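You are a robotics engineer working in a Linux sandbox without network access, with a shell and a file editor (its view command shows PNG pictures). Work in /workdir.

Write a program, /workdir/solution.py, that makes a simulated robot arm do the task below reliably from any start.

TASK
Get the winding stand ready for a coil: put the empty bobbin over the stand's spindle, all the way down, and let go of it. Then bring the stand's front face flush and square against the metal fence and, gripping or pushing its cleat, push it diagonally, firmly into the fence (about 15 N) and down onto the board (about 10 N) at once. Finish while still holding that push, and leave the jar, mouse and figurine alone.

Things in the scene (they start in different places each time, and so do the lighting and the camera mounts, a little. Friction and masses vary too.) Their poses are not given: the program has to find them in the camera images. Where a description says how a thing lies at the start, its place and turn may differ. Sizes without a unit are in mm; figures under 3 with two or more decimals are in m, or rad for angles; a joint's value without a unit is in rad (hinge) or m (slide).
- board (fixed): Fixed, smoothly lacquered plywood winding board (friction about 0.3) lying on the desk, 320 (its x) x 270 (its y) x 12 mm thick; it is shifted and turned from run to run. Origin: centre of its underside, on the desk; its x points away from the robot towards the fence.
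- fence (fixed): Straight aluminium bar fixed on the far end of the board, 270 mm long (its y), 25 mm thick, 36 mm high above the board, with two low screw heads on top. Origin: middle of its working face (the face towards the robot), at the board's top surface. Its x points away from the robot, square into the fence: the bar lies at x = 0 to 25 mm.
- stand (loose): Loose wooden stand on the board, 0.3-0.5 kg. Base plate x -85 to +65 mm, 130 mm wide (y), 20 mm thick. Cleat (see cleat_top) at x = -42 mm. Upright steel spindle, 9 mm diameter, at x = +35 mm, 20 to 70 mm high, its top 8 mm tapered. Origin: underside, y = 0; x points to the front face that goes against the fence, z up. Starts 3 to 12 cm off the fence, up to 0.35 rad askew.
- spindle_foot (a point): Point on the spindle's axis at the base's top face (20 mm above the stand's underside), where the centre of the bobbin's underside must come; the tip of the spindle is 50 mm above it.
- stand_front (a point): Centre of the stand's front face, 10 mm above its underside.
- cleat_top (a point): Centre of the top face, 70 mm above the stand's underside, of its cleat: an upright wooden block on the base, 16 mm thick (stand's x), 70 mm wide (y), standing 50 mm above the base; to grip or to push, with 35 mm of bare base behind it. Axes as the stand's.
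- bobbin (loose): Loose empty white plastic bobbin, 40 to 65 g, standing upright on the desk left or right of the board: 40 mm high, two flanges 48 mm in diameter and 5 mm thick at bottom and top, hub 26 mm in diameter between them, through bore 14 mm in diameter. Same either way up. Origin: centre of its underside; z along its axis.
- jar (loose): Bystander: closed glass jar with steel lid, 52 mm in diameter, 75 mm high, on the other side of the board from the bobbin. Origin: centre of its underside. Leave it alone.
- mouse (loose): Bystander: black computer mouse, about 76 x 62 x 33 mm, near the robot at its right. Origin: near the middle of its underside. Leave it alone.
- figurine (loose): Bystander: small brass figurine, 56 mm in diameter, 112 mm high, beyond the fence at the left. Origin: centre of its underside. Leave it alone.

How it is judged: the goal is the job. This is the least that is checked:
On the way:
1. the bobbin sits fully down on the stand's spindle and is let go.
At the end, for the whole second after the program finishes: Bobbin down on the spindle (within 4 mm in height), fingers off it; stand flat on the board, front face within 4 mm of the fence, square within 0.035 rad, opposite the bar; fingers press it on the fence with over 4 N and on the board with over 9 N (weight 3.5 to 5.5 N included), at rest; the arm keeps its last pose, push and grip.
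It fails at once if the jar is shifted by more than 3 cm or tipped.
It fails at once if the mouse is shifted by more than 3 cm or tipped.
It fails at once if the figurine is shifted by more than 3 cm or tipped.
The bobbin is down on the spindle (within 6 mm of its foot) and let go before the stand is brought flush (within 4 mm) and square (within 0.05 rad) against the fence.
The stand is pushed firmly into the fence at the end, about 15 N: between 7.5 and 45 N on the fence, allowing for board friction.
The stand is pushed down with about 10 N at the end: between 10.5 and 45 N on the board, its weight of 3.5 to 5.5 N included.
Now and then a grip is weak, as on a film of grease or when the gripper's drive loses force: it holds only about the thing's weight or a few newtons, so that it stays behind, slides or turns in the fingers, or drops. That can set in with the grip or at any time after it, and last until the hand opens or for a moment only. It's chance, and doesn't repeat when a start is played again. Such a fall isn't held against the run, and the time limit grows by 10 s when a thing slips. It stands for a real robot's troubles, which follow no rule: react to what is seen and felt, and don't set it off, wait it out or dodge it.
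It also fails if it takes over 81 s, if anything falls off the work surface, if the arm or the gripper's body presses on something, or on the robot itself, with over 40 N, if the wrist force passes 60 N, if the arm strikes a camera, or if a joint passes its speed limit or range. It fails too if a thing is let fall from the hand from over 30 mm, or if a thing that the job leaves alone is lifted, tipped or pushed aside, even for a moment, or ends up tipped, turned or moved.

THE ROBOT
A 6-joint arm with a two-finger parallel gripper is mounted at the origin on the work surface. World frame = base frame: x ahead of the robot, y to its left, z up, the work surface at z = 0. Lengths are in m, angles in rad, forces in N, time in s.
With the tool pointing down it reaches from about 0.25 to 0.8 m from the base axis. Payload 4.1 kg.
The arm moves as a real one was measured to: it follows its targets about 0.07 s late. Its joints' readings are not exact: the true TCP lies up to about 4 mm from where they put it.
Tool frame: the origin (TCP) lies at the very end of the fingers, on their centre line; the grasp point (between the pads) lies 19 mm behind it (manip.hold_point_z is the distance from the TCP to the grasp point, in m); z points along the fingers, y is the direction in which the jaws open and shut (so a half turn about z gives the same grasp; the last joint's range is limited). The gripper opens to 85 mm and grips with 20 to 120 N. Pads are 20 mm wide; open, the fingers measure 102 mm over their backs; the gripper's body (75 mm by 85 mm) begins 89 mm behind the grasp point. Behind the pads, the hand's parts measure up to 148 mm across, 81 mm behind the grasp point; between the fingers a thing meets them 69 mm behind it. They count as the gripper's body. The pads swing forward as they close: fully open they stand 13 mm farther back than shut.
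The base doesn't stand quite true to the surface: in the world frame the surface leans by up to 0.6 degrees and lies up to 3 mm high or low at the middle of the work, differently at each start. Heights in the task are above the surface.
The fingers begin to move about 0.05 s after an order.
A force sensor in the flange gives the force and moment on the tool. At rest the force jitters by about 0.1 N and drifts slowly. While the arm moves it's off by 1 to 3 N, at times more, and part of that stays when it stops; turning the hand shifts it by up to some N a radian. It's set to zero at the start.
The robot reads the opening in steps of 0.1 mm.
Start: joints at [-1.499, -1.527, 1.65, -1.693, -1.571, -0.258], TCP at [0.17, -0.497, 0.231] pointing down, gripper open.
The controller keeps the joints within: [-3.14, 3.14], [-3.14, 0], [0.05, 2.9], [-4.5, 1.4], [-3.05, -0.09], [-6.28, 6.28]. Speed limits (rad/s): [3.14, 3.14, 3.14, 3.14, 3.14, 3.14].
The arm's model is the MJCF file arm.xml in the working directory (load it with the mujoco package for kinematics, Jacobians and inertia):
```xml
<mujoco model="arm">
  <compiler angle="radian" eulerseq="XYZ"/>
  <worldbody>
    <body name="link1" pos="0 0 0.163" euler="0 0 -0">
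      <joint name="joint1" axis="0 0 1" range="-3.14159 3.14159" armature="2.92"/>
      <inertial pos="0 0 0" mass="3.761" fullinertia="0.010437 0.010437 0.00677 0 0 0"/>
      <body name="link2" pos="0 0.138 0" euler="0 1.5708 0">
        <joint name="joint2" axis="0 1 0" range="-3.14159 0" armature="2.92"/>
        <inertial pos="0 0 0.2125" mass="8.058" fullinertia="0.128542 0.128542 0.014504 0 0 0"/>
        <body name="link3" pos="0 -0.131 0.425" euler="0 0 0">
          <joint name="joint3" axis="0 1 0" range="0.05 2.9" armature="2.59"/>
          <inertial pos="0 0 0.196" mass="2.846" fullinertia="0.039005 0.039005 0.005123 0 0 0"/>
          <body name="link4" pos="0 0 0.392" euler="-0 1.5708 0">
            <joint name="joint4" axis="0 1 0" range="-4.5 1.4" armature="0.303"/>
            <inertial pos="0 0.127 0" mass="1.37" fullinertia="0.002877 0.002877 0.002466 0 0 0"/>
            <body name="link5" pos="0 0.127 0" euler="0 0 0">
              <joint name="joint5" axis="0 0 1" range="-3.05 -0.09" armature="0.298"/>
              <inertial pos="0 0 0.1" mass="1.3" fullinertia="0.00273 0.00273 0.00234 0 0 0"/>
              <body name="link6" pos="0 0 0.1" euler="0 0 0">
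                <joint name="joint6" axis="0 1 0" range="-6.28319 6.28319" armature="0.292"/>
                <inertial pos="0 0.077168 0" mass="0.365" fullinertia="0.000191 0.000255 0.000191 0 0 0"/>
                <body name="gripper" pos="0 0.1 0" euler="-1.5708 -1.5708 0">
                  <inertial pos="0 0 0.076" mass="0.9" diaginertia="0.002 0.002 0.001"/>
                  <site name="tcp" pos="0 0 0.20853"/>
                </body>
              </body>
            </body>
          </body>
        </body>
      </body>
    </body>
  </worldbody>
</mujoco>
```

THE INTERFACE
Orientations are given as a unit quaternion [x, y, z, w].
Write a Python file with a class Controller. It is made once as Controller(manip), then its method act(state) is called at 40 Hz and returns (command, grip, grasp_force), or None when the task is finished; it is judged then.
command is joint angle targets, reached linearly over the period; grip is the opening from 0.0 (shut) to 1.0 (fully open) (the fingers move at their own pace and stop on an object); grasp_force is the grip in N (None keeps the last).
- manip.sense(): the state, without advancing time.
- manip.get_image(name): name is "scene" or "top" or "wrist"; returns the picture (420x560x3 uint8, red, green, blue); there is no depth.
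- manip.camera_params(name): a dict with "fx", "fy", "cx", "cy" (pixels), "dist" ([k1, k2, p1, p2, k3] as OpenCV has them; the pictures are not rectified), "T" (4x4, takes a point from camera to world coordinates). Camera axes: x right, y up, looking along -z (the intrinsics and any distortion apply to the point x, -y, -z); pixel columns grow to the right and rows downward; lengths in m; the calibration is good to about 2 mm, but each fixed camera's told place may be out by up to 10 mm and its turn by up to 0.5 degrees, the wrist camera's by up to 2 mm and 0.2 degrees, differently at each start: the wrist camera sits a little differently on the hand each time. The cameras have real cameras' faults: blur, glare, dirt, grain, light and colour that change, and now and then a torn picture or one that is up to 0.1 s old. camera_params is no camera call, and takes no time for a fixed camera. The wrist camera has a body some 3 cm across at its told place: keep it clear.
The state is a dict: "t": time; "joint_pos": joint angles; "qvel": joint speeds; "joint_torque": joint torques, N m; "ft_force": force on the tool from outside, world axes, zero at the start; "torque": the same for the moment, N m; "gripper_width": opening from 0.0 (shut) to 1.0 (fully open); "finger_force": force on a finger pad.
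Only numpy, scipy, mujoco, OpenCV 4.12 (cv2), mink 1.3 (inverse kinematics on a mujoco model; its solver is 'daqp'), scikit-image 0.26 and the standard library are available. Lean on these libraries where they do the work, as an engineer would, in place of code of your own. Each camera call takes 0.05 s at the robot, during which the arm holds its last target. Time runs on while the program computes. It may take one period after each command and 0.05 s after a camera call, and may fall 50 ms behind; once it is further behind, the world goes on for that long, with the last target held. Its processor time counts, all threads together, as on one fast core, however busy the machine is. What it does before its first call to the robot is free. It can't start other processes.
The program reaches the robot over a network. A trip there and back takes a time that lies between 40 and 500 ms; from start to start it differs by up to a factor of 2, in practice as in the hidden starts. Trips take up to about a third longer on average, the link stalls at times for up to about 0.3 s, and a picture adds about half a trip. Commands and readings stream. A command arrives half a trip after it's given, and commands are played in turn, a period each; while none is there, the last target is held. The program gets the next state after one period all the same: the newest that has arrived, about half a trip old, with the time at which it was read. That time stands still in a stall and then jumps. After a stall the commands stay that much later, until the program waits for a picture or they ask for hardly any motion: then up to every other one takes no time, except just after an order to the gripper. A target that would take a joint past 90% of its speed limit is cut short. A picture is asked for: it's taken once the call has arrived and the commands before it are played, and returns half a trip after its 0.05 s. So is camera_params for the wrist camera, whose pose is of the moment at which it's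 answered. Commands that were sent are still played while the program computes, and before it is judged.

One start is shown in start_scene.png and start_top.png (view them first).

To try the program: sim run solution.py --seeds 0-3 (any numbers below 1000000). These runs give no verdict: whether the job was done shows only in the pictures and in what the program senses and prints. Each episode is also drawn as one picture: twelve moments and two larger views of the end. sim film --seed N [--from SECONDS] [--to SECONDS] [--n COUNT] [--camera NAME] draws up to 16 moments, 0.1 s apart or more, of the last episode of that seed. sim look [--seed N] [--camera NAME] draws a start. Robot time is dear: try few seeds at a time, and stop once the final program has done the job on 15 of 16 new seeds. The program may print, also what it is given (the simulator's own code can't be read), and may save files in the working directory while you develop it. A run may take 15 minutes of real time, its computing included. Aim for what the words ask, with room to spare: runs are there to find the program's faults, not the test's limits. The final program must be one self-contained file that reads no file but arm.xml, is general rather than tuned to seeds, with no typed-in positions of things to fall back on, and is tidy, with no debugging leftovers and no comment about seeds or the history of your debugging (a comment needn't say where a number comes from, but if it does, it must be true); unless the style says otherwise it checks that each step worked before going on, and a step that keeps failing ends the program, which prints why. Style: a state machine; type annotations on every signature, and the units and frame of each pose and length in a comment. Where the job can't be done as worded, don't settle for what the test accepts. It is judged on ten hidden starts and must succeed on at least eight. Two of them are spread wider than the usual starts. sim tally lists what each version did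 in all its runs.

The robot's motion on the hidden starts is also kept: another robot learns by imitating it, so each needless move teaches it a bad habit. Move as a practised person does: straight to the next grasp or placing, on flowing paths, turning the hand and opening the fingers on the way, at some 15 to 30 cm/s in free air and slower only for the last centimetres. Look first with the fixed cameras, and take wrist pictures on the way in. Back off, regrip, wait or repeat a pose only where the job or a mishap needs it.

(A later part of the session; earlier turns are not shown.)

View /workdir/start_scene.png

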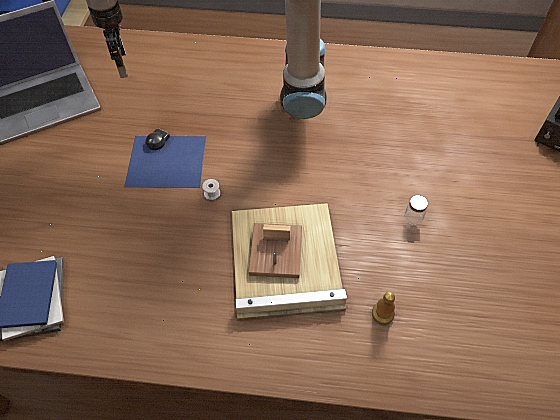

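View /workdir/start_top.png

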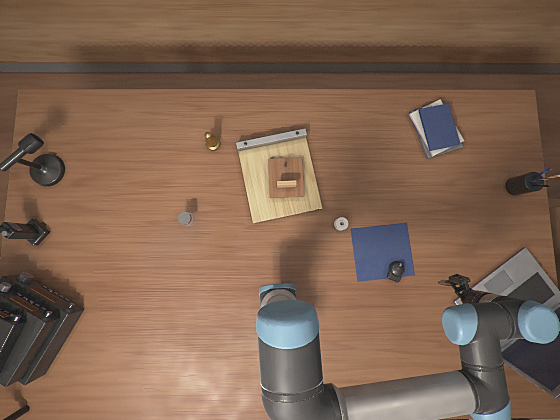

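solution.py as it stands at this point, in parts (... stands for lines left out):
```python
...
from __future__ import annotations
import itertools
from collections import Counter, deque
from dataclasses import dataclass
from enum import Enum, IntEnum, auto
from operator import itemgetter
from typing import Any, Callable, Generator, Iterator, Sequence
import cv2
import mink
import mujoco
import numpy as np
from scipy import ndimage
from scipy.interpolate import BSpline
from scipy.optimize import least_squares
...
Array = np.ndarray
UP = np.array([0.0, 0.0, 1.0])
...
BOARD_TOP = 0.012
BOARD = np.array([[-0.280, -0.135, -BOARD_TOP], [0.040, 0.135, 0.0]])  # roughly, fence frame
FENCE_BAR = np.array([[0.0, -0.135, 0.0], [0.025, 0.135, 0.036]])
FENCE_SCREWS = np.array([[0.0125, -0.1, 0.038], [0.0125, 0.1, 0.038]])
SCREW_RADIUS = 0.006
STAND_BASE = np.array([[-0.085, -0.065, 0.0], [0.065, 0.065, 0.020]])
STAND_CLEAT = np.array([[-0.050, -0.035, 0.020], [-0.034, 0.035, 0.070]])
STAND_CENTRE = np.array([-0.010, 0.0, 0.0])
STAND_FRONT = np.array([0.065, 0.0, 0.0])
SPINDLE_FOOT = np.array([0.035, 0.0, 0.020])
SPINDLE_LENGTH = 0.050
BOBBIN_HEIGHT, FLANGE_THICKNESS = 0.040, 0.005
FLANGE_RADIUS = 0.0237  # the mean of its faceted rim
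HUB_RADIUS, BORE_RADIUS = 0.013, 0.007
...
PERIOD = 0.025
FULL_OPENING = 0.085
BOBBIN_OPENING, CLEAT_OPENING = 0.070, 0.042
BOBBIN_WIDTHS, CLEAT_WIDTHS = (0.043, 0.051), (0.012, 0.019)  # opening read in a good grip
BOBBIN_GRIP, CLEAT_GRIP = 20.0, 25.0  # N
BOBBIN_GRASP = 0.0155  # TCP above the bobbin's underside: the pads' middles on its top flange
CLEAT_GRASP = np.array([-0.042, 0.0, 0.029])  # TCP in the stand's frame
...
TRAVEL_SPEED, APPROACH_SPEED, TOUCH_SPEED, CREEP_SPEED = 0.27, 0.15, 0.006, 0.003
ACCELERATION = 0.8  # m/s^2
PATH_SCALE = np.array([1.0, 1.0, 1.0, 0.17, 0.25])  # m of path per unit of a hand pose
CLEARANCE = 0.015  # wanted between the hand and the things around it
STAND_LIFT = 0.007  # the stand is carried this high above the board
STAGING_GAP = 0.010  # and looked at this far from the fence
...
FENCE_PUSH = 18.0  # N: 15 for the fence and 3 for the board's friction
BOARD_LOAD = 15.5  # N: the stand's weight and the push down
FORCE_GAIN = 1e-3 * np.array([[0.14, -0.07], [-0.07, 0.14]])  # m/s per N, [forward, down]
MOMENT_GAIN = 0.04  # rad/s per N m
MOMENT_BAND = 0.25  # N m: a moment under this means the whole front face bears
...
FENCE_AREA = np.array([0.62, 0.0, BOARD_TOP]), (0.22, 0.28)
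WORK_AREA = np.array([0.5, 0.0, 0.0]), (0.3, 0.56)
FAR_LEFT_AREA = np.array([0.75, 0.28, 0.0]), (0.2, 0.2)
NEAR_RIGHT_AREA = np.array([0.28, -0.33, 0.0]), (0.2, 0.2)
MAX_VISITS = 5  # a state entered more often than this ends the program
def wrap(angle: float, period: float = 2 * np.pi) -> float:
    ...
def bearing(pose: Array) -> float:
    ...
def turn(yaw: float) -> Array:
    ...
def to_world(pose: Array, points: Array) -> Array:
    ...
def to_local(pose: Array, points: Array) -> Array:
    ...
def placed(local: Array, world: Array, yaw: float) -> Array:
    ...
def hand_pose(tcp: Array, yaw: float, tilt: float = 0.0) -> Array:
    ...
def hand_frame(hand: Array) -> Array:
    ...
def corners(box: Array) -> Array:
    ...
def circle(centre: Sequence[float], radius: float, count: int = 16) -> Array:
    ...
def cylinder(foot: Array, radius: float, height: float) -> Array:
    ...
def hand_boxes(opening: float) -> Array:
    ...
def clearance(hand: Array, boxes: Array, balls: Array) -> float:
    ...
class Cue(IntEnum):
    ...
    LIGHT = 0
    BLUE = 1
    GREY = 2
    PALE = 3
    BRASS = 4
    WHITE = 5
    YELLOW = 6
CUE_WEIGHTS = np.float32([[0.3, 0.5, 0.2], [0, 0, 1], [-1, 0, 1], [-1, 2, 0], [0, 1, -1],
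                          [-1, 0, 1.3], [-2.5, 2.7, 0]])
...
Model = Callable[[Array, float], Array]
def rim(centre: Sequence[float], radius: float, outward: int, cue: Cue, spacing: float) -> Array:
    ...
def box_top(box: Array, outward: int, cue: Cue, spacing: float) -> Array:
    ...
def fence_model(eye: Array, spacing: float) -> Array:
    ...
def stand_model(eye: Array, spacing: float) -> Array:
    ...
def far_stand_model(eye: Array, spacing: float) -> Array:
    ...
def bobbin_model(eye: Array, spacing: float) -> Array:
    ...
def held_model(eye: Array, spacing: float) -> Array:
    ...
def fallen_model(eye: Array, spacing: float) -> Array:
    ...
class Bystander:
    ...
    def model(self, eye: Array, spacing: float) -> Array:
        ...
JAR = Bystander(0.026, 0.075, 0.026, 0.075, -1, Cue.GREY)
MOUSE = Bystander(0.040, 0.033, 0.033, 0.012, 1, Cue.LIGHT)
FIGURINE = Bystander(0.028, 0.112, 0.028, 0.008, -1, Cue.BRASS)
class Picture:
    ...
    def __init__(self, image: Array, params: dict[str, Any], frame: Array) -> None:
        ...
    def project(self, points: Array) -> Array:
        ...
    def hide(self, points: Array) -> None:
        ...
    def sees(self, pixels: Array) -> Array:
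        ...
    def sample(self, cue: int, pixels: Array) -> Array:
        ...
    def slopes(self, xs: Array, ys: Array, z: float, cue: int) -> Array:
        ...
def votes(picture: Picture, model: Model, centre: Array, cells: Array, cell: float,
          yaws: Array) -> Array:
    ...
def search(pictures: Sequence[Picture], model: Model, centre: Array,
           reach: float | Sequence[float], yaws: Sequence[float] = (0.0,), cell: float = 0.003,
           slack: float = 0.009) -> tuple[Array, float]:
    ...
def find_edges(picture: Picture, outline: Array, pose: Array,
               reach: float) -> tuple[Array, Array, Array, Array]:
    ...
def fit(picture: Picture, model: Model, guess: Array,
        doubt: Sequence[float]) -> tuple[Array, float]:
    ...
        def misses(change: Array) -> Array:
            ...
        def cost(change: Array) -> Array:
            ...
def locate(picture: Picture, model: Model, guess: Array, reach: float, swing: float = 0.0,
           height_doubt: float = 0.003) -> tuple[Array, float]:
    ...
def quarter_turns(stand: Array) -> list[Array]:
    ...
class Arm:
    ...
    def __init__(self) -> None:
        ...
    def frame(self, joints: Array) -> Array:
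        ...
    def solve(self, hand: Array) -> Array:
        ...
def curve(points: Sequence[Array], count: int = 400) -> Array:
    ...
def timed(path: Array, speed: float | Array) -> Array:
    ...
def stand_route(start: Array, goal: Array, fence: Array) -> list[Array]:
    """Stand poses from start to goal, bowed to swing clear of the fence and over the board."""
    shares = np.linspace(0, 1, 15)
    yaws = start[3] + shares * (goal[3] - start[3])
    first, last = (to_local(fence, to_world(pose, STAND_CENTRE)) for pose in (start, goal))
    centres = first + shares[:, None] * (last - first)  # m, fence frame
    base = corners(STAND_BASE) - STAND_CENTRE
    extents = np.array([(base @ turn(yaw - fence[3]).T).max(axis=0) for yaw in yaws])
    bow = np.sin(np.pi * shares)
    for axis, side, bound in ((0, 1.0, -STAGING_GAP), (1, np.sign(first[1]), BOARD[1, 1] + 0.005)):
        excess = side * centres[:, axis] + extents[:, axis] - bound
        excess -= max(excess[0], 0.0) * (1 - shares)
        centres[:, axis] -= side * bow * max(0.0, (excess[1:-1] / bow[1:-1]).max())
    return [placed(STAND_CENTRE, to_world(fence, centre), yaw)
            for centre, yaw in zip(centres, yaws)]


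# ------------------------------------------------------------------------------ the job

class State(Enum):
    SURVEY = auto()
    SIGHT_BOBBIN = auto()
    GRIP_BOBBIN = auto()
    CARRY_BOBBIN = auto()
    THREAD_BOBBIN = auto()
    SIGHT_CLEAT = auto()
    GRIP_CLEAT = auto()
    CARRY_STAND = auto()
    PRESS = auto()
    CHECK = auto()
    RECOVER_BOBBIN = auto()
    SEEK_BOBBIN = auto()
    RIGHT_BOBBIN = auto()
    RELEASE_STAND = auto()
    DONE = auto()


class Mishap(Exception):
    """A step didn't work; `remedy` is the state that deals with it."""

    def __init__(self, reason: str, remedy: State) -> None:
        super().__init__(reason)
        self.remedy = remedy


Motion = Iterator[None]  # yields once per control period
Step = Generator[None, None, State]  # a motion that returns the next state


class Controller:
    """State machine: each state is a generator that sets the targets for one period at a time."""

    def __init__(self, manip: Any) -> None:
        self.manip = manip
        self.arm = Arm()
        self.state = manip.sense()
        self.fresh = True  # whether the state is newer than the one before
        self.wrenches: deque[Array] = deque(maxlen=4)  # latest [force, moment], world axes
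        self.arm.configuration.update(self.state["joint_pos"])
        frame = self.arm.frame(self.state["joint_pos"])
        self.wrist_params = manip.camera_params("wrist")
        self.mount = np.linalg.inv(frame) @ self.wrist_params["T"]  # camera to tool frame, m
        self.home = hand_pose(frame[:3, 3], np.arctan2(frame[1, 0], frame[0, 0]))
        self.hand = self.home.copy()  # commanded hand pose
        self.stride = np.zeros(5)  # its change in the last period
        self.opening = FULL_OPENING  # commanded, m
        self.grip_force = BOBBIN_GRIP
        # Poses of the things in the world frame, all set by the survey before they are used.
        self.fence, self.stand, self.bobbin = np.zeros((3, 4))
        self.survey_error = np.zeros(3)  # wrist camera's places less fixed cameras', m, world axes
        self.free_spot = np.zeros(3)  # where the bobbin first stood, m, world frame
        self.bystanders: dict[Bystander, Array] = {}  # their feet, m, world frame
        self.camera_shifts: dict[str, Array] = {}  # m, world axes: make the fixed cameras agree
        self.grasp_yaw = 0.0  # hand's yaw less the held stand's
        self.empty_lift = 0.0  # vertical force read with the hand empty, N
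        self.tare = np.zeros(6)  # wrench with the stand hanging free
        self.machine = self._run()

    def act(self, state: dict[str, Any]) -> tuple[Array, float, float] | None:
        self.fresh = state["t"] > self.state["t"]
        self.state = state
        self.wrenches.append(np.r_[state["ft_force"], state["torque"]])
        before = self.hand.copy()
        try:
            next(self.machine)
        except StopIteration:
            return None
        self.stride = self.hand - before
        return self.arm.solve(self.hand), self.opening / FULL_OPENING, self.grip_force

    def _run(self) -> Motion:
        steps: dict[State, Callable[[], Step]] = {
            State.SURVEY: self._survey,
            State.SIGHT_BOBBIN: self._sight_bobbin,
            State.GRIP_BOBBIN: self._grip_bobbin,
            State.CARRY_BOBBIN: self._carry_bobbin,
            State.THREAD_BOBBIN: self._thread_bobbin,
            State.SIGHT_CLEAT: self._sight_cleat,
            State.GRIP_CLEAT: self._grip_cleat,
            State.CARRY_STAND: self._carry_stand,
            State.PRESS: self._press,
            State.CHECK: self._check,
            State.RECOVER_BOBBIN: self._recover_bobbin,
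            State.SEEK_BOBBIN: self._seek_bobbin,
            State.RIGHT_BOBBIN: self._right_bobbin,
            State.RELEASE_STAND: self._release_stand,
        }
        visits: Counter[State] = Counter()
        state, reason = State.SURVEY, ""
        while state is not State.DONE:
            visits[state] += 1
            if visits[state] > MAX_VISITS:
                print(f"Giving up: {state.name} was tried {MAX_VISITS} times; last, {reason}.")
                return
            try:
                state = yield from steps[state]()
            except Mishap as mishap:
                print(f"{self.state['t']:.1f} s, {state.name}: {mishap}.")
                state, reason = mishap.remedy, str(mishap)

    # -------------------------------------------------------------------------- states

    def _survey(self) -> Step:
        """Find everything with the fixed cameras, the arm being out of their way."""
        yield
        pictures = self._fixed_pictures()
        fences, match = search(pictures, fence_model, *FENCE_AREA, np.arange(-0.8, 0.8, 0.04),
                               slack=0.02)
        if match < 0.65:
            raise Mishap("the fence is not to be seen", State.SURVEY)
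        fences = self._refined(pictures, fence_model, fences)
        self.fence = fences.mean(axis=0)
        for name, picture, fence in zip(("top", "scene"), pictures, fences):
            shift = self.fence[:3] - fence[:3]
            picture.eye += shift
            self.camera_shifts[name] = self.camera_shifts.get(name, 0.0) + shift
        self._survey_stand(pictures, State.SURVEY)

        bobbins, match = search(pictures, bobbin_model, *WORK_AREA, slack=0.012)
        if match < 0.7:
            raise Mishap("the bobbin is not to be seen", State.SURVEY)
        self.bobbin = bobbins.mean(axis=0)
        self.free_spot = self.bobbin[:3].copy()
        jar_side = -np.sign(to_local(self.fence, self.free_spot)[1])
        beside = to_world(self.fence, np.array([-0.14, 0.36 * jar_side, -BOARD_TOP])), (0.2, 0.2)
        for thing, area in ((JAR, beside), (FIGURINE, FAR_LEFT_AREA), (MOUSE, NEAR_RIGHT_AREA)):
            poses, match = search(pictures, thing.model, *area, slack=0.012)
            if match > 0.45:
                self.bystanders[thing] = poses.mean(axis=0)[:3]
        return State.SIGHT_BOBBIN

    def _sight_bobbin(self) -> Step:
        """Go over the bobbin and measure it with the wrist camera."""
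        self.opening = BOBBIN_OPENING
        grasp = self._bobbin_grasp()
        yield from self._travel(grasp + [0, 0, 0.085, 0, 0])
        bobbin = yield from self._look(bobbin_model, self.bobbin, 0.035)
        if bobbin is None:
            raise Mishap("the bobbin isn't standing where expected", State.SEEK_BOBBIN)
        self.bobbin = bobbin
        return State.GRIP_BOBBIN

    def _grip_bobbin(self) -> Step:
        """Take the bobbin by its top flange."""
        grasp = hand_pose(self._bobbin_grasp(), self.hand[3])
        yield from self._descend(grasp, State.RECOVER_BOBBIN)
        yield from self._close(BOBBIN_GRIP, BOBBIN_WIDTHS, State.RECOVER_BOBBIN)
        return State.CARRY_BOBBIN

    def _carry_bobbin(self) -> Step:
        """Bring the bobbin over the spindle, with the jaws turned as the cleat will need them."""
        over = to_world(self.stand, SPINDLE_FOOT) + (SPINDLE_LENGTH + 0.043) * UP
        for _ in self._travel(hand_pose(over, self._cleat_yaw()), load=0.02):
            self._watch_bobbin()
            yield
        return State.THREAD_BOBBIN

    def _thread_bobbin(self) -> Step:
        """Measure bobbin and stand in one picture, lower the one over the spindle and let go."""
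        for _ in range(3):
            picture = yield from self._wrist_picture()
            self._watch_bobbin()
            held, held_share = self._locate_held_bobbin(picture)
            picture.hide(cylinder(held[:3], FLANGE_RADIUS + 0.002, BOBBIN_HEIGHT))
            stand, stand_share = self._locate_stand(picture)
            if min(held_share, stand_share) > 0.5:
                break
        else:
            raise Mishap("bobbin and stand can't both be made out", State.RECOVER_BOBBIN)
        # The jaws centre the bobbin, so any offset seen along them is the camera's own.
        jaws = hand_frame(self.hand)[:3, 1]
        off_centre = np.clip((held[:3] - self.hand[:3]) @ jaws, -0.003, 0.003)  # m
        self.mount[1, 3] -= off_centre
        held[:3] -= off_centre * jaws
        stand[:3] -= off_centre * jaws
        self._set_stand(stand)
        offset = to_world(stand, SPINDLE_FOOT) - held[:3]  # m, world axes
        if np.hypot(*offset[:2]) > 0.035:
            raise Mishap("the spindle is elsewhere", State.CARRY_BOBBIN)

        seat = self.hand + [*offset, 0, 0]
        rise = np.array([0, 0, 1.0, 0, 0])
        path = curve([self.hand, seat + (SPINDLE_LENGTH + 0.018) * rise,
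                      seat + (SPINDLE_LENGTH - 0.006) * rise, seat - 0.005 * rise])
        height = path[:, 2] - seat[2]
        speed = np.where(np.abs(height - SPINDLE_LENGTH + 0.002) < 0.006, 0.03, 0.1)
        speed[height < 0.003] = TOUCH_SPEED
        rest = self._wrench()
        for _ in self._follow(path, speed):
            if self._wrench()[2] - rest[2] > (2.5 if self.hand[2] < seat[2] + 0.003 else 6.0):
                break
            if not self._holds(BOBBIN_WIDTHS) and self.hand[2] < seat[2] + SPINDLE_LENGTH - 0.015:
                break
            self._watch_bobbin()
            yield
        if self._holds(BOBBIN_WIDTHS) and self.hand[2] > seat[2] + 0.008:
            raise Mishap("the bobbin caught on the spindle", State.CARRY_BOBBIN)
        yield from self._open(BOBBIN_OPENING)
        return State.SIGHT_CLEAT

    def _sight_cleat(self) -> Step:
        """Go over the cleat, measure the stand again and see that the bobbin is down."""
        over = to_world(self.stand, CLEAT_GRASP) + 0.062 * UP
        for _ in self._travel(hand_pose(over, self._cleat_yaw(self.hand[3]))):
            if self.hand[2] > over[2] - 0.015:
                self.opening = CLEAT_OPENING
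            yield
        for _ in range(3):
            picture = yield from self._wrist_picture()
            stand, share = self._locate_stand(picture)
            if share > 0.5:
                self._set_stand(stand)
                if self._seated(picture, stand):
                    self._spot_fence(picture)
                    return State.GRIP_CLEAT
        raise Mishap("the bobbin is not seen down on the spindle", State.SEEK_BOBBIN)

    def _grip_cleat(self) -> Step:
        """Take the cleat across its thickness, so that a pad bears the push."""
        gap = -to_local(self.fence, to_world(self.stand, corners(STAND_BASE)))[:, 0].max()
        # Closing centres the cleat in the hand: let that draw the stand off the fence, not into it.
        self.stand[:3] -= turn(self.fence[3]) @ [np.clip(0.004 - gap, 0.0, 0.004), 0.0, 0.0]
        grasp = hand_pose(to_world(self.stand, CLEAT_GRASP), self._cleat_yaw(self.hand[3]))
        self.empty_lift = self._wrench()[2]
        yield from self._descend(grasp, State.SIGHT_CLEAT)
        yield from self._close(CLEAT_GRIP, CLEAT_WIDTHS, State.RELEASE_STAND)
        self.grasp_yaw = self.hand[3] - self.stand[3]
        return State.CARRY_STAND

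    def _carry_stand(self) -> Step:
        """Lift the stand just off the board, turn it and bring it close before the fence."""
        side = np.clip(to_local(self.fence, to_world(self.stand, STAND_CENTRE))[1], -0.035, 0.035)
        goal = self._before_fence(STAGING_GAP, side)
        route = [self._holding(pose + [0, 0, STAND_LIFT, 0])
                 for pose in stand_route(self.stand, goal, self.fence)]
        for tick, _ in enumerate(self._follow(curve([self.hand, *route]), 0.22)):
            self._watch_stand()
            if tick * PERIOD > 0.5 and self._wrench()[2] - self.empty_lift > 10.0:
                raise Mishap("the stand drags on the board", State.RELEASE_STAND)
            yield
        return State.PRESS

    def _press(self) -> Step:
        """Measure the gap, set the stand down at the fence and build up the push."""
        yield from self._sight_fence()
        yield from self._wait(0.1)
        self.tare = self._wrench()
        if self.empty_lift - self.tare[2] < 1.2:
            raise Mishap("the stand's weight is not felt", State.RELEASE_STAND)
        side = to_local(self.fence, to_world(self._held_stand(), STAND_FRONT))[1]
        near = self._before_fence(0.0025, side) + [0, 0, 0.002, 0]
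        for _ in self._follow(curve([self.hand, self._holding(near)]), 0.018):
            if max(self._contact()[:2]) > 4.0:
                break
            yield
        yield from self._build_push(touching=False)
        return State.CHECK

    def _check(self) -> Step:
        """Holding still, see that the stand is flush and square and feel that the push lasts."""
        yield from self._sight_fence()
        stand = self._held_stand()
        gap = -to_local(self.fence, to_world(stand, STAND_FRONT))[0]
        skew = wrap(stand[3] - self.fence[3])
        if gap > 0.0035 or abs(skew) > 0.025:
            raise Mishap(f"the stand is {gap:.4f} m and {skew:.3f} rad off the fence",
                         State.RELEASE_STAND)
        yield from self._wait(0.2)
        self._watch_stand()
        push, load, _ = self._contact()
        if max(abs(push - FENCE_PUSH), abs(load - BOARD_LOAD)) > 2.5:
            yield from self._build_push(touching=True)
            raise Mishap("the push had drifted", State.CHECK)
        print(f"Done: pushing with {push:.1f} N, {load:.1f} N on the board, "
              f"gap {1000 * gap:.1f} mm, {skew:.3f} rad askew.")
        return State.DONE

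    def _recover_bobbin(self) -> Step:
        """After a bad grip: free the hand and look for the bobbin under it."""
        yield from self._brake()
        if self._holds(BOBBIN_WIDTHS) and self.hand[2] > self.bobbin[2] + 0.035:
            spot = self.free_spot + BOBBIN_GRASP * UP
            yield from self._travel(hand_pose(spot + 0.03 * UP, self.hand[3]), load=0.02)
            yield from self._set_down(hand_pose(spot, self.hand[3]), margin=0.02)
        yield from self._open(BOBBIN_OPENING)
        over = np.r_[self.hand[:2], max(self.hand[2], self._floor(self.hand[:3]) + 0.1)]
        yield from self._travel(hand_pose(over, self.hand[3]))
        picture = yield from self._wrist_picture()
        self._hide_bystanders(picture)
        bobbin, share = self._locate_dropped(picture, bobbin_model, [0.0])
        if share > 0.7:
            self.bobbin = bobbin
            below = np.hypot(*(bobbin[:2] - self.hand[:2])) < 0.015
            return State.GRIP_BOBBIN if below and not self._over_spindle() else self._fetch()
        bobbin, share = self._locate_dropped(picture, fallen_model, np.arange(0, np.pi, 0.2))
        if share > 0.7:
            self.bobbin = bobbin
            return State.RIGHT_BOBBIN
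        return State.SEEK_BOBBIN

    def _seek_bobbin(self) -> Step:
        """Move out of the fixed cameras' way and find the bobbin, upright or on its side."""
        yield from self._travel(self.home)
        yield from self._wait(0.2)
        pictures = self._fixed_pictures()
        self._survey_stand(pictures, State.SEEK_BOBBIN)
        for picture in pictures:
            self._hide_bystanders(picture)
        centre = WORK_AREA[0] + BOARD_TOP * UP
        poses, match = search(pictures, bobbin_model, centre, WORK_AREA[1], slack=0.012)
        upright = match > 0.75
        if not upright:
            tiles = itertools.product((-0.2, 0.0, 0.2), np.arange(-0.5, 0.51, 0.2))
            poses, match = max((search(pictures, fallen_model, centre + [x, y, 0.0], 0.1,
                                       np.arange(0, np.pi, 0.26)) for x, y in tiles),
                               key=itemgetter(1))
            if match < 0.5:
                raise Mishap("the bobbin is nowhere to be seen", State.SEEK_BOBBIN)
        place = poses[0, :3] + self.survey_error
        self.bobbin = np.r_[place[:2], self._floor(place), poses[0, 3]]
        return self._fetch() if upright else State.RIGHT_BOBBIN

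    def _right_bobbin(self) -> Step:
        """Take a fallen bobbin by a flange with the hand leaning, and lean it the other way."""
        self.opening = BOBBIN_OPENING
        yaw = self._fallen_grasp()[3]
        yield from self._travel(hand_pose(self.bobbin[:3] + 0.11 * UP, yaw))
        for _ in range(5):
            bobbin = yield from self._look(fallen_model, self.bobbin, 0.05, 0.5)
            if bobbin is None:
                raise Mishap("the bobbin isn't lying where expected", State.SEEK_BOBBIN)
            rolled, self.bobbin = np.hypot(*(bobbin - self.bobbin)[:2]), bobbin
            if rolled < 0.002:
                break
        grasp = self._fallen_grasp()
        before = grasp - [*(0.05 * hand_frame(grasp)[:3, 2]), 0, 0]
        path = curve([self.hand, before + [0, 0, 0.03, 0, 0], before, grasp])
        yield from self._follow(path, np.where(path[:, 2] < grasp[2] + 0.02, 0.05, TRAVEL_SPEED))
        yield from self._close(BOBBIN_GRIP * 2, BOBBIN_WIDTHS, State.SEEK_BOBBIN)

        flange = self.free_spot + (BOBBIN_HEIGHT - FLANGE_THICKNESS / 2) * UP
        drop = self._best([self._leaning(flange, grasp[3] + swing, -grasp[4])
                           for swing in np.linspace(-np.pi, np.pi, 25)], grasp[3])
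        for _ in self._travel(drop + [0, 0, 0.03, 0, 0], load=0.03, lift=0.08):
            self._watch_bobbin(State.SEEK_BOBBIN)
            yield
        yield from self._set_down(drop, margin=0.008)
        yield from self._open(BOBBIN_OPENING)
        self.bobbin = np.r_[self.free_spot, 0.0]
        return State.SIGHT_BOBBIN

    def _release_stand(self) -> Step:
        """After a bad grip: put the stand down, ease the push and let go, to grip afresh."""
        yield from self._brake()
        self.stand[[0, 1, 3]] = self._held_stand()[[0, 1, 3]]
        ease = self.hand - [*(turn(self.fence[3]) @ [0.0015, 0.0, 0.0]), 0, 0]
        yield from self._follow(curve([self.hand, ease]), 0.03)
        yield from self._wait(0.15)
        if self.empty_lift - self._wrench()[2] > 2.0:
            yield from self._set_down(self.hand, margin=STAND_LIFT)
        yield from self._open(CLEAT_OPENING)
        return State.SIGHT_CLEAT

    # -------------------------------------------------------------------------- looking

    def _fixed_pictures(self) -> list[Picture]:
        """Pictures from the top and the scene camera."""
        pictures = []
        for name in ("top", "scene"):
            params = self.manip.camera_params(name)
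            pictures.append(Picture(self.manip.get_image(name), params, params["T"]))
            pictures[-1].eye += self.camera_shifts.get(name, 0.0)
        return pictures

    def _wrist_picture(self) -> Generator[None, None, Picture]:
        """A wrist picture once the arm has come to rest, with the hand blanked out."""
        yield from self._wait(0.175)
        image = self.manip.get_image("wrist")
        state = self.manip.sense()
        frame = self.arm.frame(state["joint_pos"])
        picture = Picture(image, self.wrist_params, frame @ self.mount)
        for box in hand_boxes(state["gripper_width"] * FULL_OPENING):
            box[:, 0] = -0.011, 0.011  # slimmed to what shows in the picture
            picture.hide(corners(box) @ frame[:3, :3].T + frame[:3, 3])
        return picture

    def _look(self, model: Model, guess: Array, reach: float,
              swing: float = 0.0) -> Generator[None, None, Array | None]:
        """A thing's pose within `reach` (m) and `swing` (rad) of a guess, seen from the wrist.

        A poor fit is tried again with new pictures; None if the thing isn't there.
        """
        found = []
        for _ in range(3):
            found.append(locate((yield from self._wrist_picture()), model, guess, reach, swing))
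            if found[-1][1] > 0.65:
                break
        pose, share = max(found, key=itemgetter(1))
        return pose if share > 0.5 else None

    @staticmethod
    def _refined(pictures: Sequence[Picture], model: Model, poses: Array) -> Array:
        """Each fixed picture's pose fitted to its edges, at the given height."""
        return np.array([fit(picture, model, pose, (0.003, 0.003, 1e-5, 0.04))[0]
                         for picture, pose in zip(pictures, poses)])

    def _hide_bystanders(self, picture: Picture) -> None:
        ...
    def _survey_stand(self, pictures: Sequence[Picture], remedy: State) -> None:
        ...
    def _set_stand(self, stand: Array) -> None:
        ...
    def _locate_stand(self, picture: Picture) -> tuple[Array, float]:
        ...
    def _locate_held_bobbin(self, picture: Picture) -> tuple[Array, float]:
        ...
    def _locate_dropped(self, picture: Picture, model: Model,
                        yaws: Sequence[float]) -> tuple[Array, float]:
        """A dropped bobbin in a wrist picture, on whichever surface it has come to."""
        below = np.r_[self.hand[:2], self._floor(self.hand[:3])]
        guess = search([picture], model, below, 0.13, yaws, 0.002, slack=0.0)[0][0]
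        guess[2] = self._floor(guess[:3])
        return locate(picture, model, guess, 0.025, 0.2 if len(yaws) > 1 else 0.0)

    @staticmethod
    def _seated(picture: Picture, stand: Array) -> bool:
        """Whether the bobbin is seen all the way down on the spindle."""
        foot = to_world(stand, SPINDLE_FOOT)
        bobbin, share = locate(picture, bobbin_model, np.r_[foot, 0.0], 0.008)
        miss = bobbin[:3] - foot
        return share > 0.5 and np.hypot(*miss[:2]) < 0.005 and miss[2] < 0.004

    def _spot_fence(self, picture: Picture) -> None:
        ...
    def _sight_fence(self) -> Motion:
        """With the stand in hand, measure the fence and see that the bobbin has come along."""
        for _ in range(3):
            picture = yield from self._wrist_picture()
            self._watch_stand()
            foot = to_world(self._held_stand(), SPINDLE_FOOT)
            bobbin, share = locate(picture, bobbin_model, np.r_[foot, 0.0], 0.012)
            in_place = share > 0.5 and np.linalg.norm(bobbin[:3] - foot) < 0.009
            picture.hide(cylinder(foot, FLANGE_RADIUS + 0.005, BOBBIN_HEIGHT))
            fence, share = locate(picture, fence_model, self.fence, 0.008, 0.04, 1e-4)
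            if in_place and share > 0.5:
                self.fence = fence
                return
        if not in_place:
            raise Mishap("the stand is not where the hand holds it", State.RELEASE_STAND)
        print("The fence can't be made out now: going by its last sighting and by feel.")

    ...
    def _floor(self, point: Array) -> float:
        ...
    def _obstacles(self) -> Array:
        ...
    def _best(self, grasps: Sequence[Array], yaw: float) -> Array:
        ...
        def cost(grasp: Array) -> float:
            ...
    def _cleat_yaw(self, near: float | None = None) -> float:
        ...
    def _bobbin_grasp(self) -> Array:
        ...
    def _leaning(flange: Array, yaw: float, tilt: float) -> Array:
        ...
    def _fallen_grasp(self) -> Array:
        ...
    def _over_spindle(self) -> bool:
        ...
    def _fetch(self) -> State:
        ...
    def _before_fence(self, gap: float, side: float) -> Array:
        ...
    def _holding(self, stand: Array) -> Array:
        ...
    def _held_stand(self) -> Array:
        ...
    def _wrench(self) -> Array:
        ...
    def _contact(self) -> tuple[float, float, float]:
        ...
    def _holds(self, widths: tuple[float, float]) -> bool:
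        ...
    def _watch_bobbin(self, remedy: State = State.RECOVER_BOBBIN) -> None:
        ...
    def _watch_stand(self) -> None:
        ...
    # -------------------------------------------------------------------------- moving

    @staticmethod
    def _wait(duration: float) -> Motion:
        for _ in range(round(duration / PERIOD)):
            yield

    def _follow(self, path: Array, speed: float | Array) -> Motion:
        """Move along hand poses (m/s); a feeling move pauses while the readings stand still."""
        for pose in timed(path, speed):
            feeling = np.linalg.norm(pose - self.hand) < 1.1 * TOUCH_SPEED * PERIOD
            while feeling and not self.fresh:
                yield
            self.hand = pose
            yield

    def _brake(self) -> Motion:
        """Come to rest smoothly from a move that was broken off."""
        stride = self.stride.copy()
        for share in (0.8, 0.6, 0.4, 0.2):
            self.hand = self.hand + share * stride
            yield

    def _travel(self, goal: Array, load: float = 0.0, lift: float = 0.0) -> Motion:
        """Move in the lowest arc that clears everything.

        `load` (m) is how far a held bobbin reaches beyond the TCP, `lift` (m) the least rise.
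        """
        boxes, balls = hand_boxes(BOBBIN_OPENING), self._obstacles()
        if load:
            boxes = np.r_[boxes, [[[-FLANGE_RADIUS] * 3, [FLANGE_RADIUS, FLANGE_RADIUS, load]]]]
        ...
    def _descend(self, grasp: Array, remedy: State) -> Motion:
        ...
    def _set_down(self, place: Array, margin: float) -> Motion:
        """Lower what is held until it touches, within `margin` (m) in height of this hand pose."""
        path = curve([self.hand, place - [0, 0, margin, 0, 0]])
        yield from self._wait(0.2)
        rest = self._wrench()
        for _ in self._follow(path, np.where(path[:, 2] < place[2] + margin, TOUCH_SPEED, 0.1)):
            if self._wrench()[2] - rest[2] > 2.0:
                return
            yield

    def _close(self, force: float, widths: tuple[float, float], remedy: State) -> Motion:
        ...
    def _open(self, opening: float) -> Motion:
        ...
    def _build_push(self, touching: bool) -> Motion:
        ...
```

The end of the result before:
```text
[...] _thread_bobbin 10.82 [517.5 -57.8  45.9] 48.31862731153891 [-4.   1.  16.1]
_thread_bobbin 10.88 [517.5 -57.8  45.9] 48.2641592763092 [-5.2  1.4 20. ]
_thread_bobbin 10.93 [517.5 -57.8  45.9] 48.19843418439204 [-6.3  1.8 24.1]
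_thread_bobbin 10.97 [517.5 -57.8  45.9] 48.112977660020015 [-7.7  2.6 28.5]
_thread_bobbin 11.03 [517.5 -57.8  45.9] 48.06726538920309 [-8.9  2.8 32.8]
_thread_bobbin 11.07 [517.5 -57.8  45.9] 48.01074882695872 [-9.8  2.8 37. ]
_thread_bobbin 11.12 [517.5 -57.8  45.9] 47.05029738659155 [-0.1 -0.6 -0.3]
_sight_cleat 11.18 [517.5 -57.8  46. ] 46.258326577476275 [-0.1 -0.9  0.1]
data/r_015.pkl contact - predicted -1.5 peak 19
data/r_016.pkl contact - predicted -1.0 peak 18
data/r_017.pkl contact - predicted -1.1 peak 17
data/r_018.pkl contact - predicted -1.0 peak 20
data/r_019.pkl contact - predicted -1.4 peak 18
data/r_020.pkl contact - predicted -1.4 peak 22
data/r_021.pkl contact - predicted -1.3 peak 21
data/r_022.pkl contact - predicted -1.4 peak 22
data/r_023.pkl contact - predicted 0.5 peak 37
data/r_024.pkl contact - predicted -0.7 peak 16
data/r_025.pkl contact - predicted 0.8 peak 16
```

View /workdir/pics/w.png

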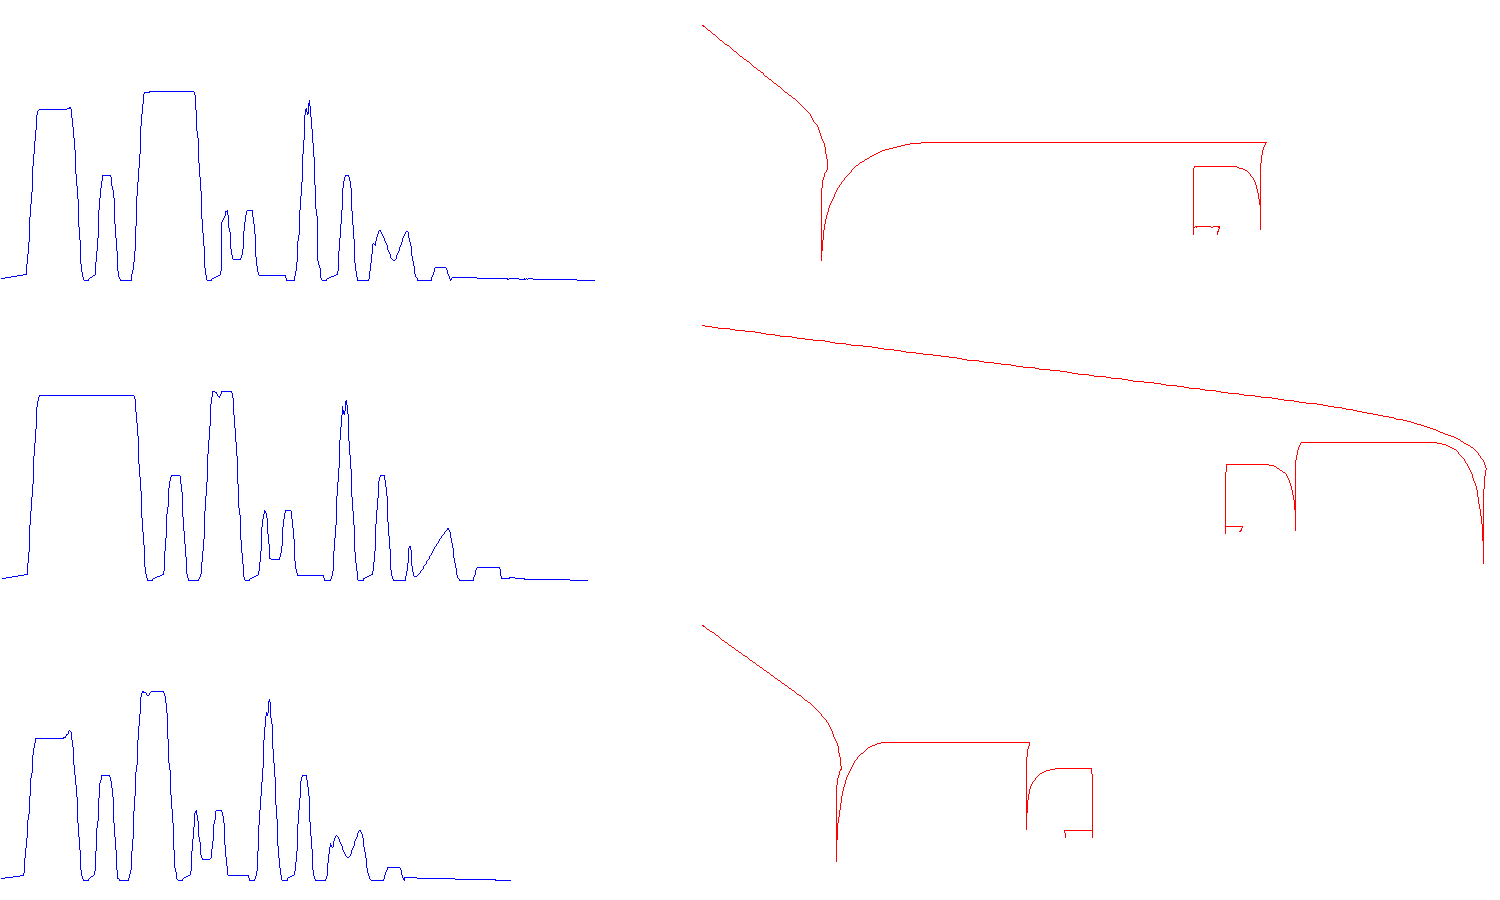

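```bash
cd /workdir; python - <<'E'
s=open('solution.py').read()
def R(a,b):
    global s
    assert s.count(a)==1,(a,s.count(a)); s=s.replace(a,b)
def between(a,b,new):
    global s
    i=s.index(a); j=s.index(b,i); s=s[:i]+new+s[j:]
between("    def _follow(","    def _brake(",'''    def _follow(self, path: Array, speed: float | Array) -> Motion:
        """Move along a path of hand poses under its speed limits (m/s)."""
        for pose in timed(path, speed):
            self.hand = pose
            yield

    def _feel_down(self, path: Array, speed: Array, slow_from: float) -> Motion:
        """Follow a path down, creeping below the height `slow_from` (m).

        There the target stays close to the sensed TCP, so that a slow link can't make a hard touch.
        """
        for _ in self._follow(path, np.where(path[:, 2] < slow_from, TOUCH_SPEED, speed)):
            yield
            for _ in self._wait(0.5 if self.hand[2] < slow_from else 0.0):
                if self.arm.frame(self.state["joint_pos"])[2, 3] - self.hand[2] < 0.0016:
                    break
                yield

''')
R("speed: Array, slow_from","speed: float | Array, slow_from")
R("        speed[height < 0.003] = TOUCH_SPEED\n","")
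R("for _ in self._follow(path, speed):\n            if self._wrench","for _ in self._feel_down(path, speed, seat[2] + 0.003):\n            if self._wrench")
R("self._follow(path, np.where(path[:, 2] < place[2] + margin, TOUCH_SPEED, 0.1))","self._feel_down(path, 0.1, place[2] + margin)")
R("self._before_fence(0.0025, side) + [0, 0, 0.002, 0]","self._before_fence(0.003, side) + [0, 0, 0.002, 0]")
R("gap > 0.0035 or abs(skew) > 0.025","gap > 0.004 or abs(skew) > 0.03")
R("np.hypot(*miss[:2]) < 0.005 and miss[2] < 0.004","np.hypot(*miss[:2]) < 0.006 and miss[2] < 0.006")
R("in_place = share > 0.5","in_place = share > 0.4")
R('''        if self._holds(BOBBIN_WIDTHS) and self.hand[2] > seat[2] + 0.008:''','''        if self._holds(BOBBIN_WIDTHS) and self.hand[2] > seat[2] + 0.006:''')
between("    def _look(","    @staticmethod\n    def _refined",s[s.index("    def _look("):s.index("    @staticmethod\n    def _refined")])
open('solution.py','w').write(s)
E
awk 'length>100{print FILENAME": "FNR}' solution.py; python - <<'E'
import ast
src=open('/workdir/solution.py').read(); t=ast.parse(src)
import re
for n in ast.walk(t):
    if isinstance(n,ast.FunctionDef):
        if n.returns is None or any(a.annotation is None and a.arg!='self' for a in n.args.args): print('ann',n.name)
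        if len(re.findall(r'\b'+n.name+r'\b',src))<2: print('unused',n.name)
for c in set(re.findall(r'\b[A-Z][A-Z_]{2,}\b',src)):
    if len(re.findall(r'\b'+c+r'\b',src))<2: print('unused',c)
E
sim run solution.py --seeds 1000-1007 | grep -v "printed"
```

```text
unused act
unused INTER_LINEAR
unused BORDER_REPLICATE
unused INTER_NEAREST
seed 1000: ran (20.31 s, 0.59 s of it while the program computed)
  peaks (forces smoothed over 0.04 s; joint_speed as a share of its limit): {'wrist_N': 21.86, 'joint_speed': 0.42}
    Done: pushing with 17.1 N, 15.7 N on the board, gap 0.6 mm, -0.001 rad askew.
seed 1001: ran (21.84 s, 0.53 s of it while the program computed)
  peaks (forces smoothed over 0.04 s; joint_speed as a share of its limit): {'wrist_N': 20.01, 'joint_speed': 0.41}
    Done: pushing with 17.3 N, 15.9 N on the board, gap -0.9 mm, -0.000 rad askew.
seed 1002: ran (21.02 s, 0.59 s of it while the program computed)
  peaks (forces smoothed over 0.04 s; joint_speed as a share of its limit): {'wrist_N': 21.19, 'joint_speed': 0.43}
    Done: pushing with 17.3 N, 16.2 N on the board, gap 1.0 mm, 0.009 rad askew.
seed 1003: ran (23.64 s, 0.62 s of it while the program computed)
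  peaks (forces smoothed over 0.04 s; joint_speed as a share of its limit): {'wrist_N': 21.07, 'joint_speed': 0.42}
    Done: pushing with 17.1 N, 16.2 N on the board, gap -0.9 mm, -0.002 rad askew.
seed 1004: ran (20.77 s, 0.54 s of it while the program computed)
  peaks (forces smoothed over 0.04 s; joint_speed as a share of its limit): {'wrist_N': 20.38, 'joint_speed': 0.43}
    Done: pushing with 17.2 N, 15.0 N on the board, gap 0.9 mm, 0.006 rad askew.
seed 1005: ran (19.39 s, 0.62 s of it while the program computed)
  peaks (forces smoothed over 0.04 s; joint_speed as a share of its limit): {'wrist_N': 20.69, 'joint_speed': 0.43}
    Done: pushing with 17.0 N, 16.0 N on the board, gap -0.3 mm, -0.001 rad askew.
seed 1006: ran (17.91 s, 0.62 s of it while the program computed)
  peaks (forces smoothed over 0.04 s; joint_speed as a share of its limit): {'wrist_N': 20.31, 'joint_speed': 0.3}
    Done: pushing with 17.1 N, 15.8 N on the board, gap 0.6 mm, 0.001 rad askew.
seed 1007: ran (19.79 s, 0.54 s of it while the program computed)
  peaks (forces smoothed over 0.04 s; joint_speed as a share of its limit): {'wrist_N': 21.17, 'joint_speed': 0.43}
    Done: pushing with 17.2 N, 15.7 N on the board, gap 1.3 mm, 0.002 rad askew.
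seed 1000 drawn, picture: /workdir/pics/film_44_1000.png
seed 1001 drawn, picture: /workdir/pics/film_44_1001.png
seed 1002 drawn, picture: /workdir/pics/film_44_1002.png
seed 1003 drawn, picture: /workdir/pics/film_44_1003.png
seed 1004 drawn, picture: /workdir/pics/film_44_1004.png
seed 1005 drawn, picture: /workdir/pics/film_44_1005.png
seed 1006 drawn, picture: /workdir/pics/film_44_1006.png
seed 1007 drawn, picture: /workdir/pics/film_44_1007.png
8 run
```

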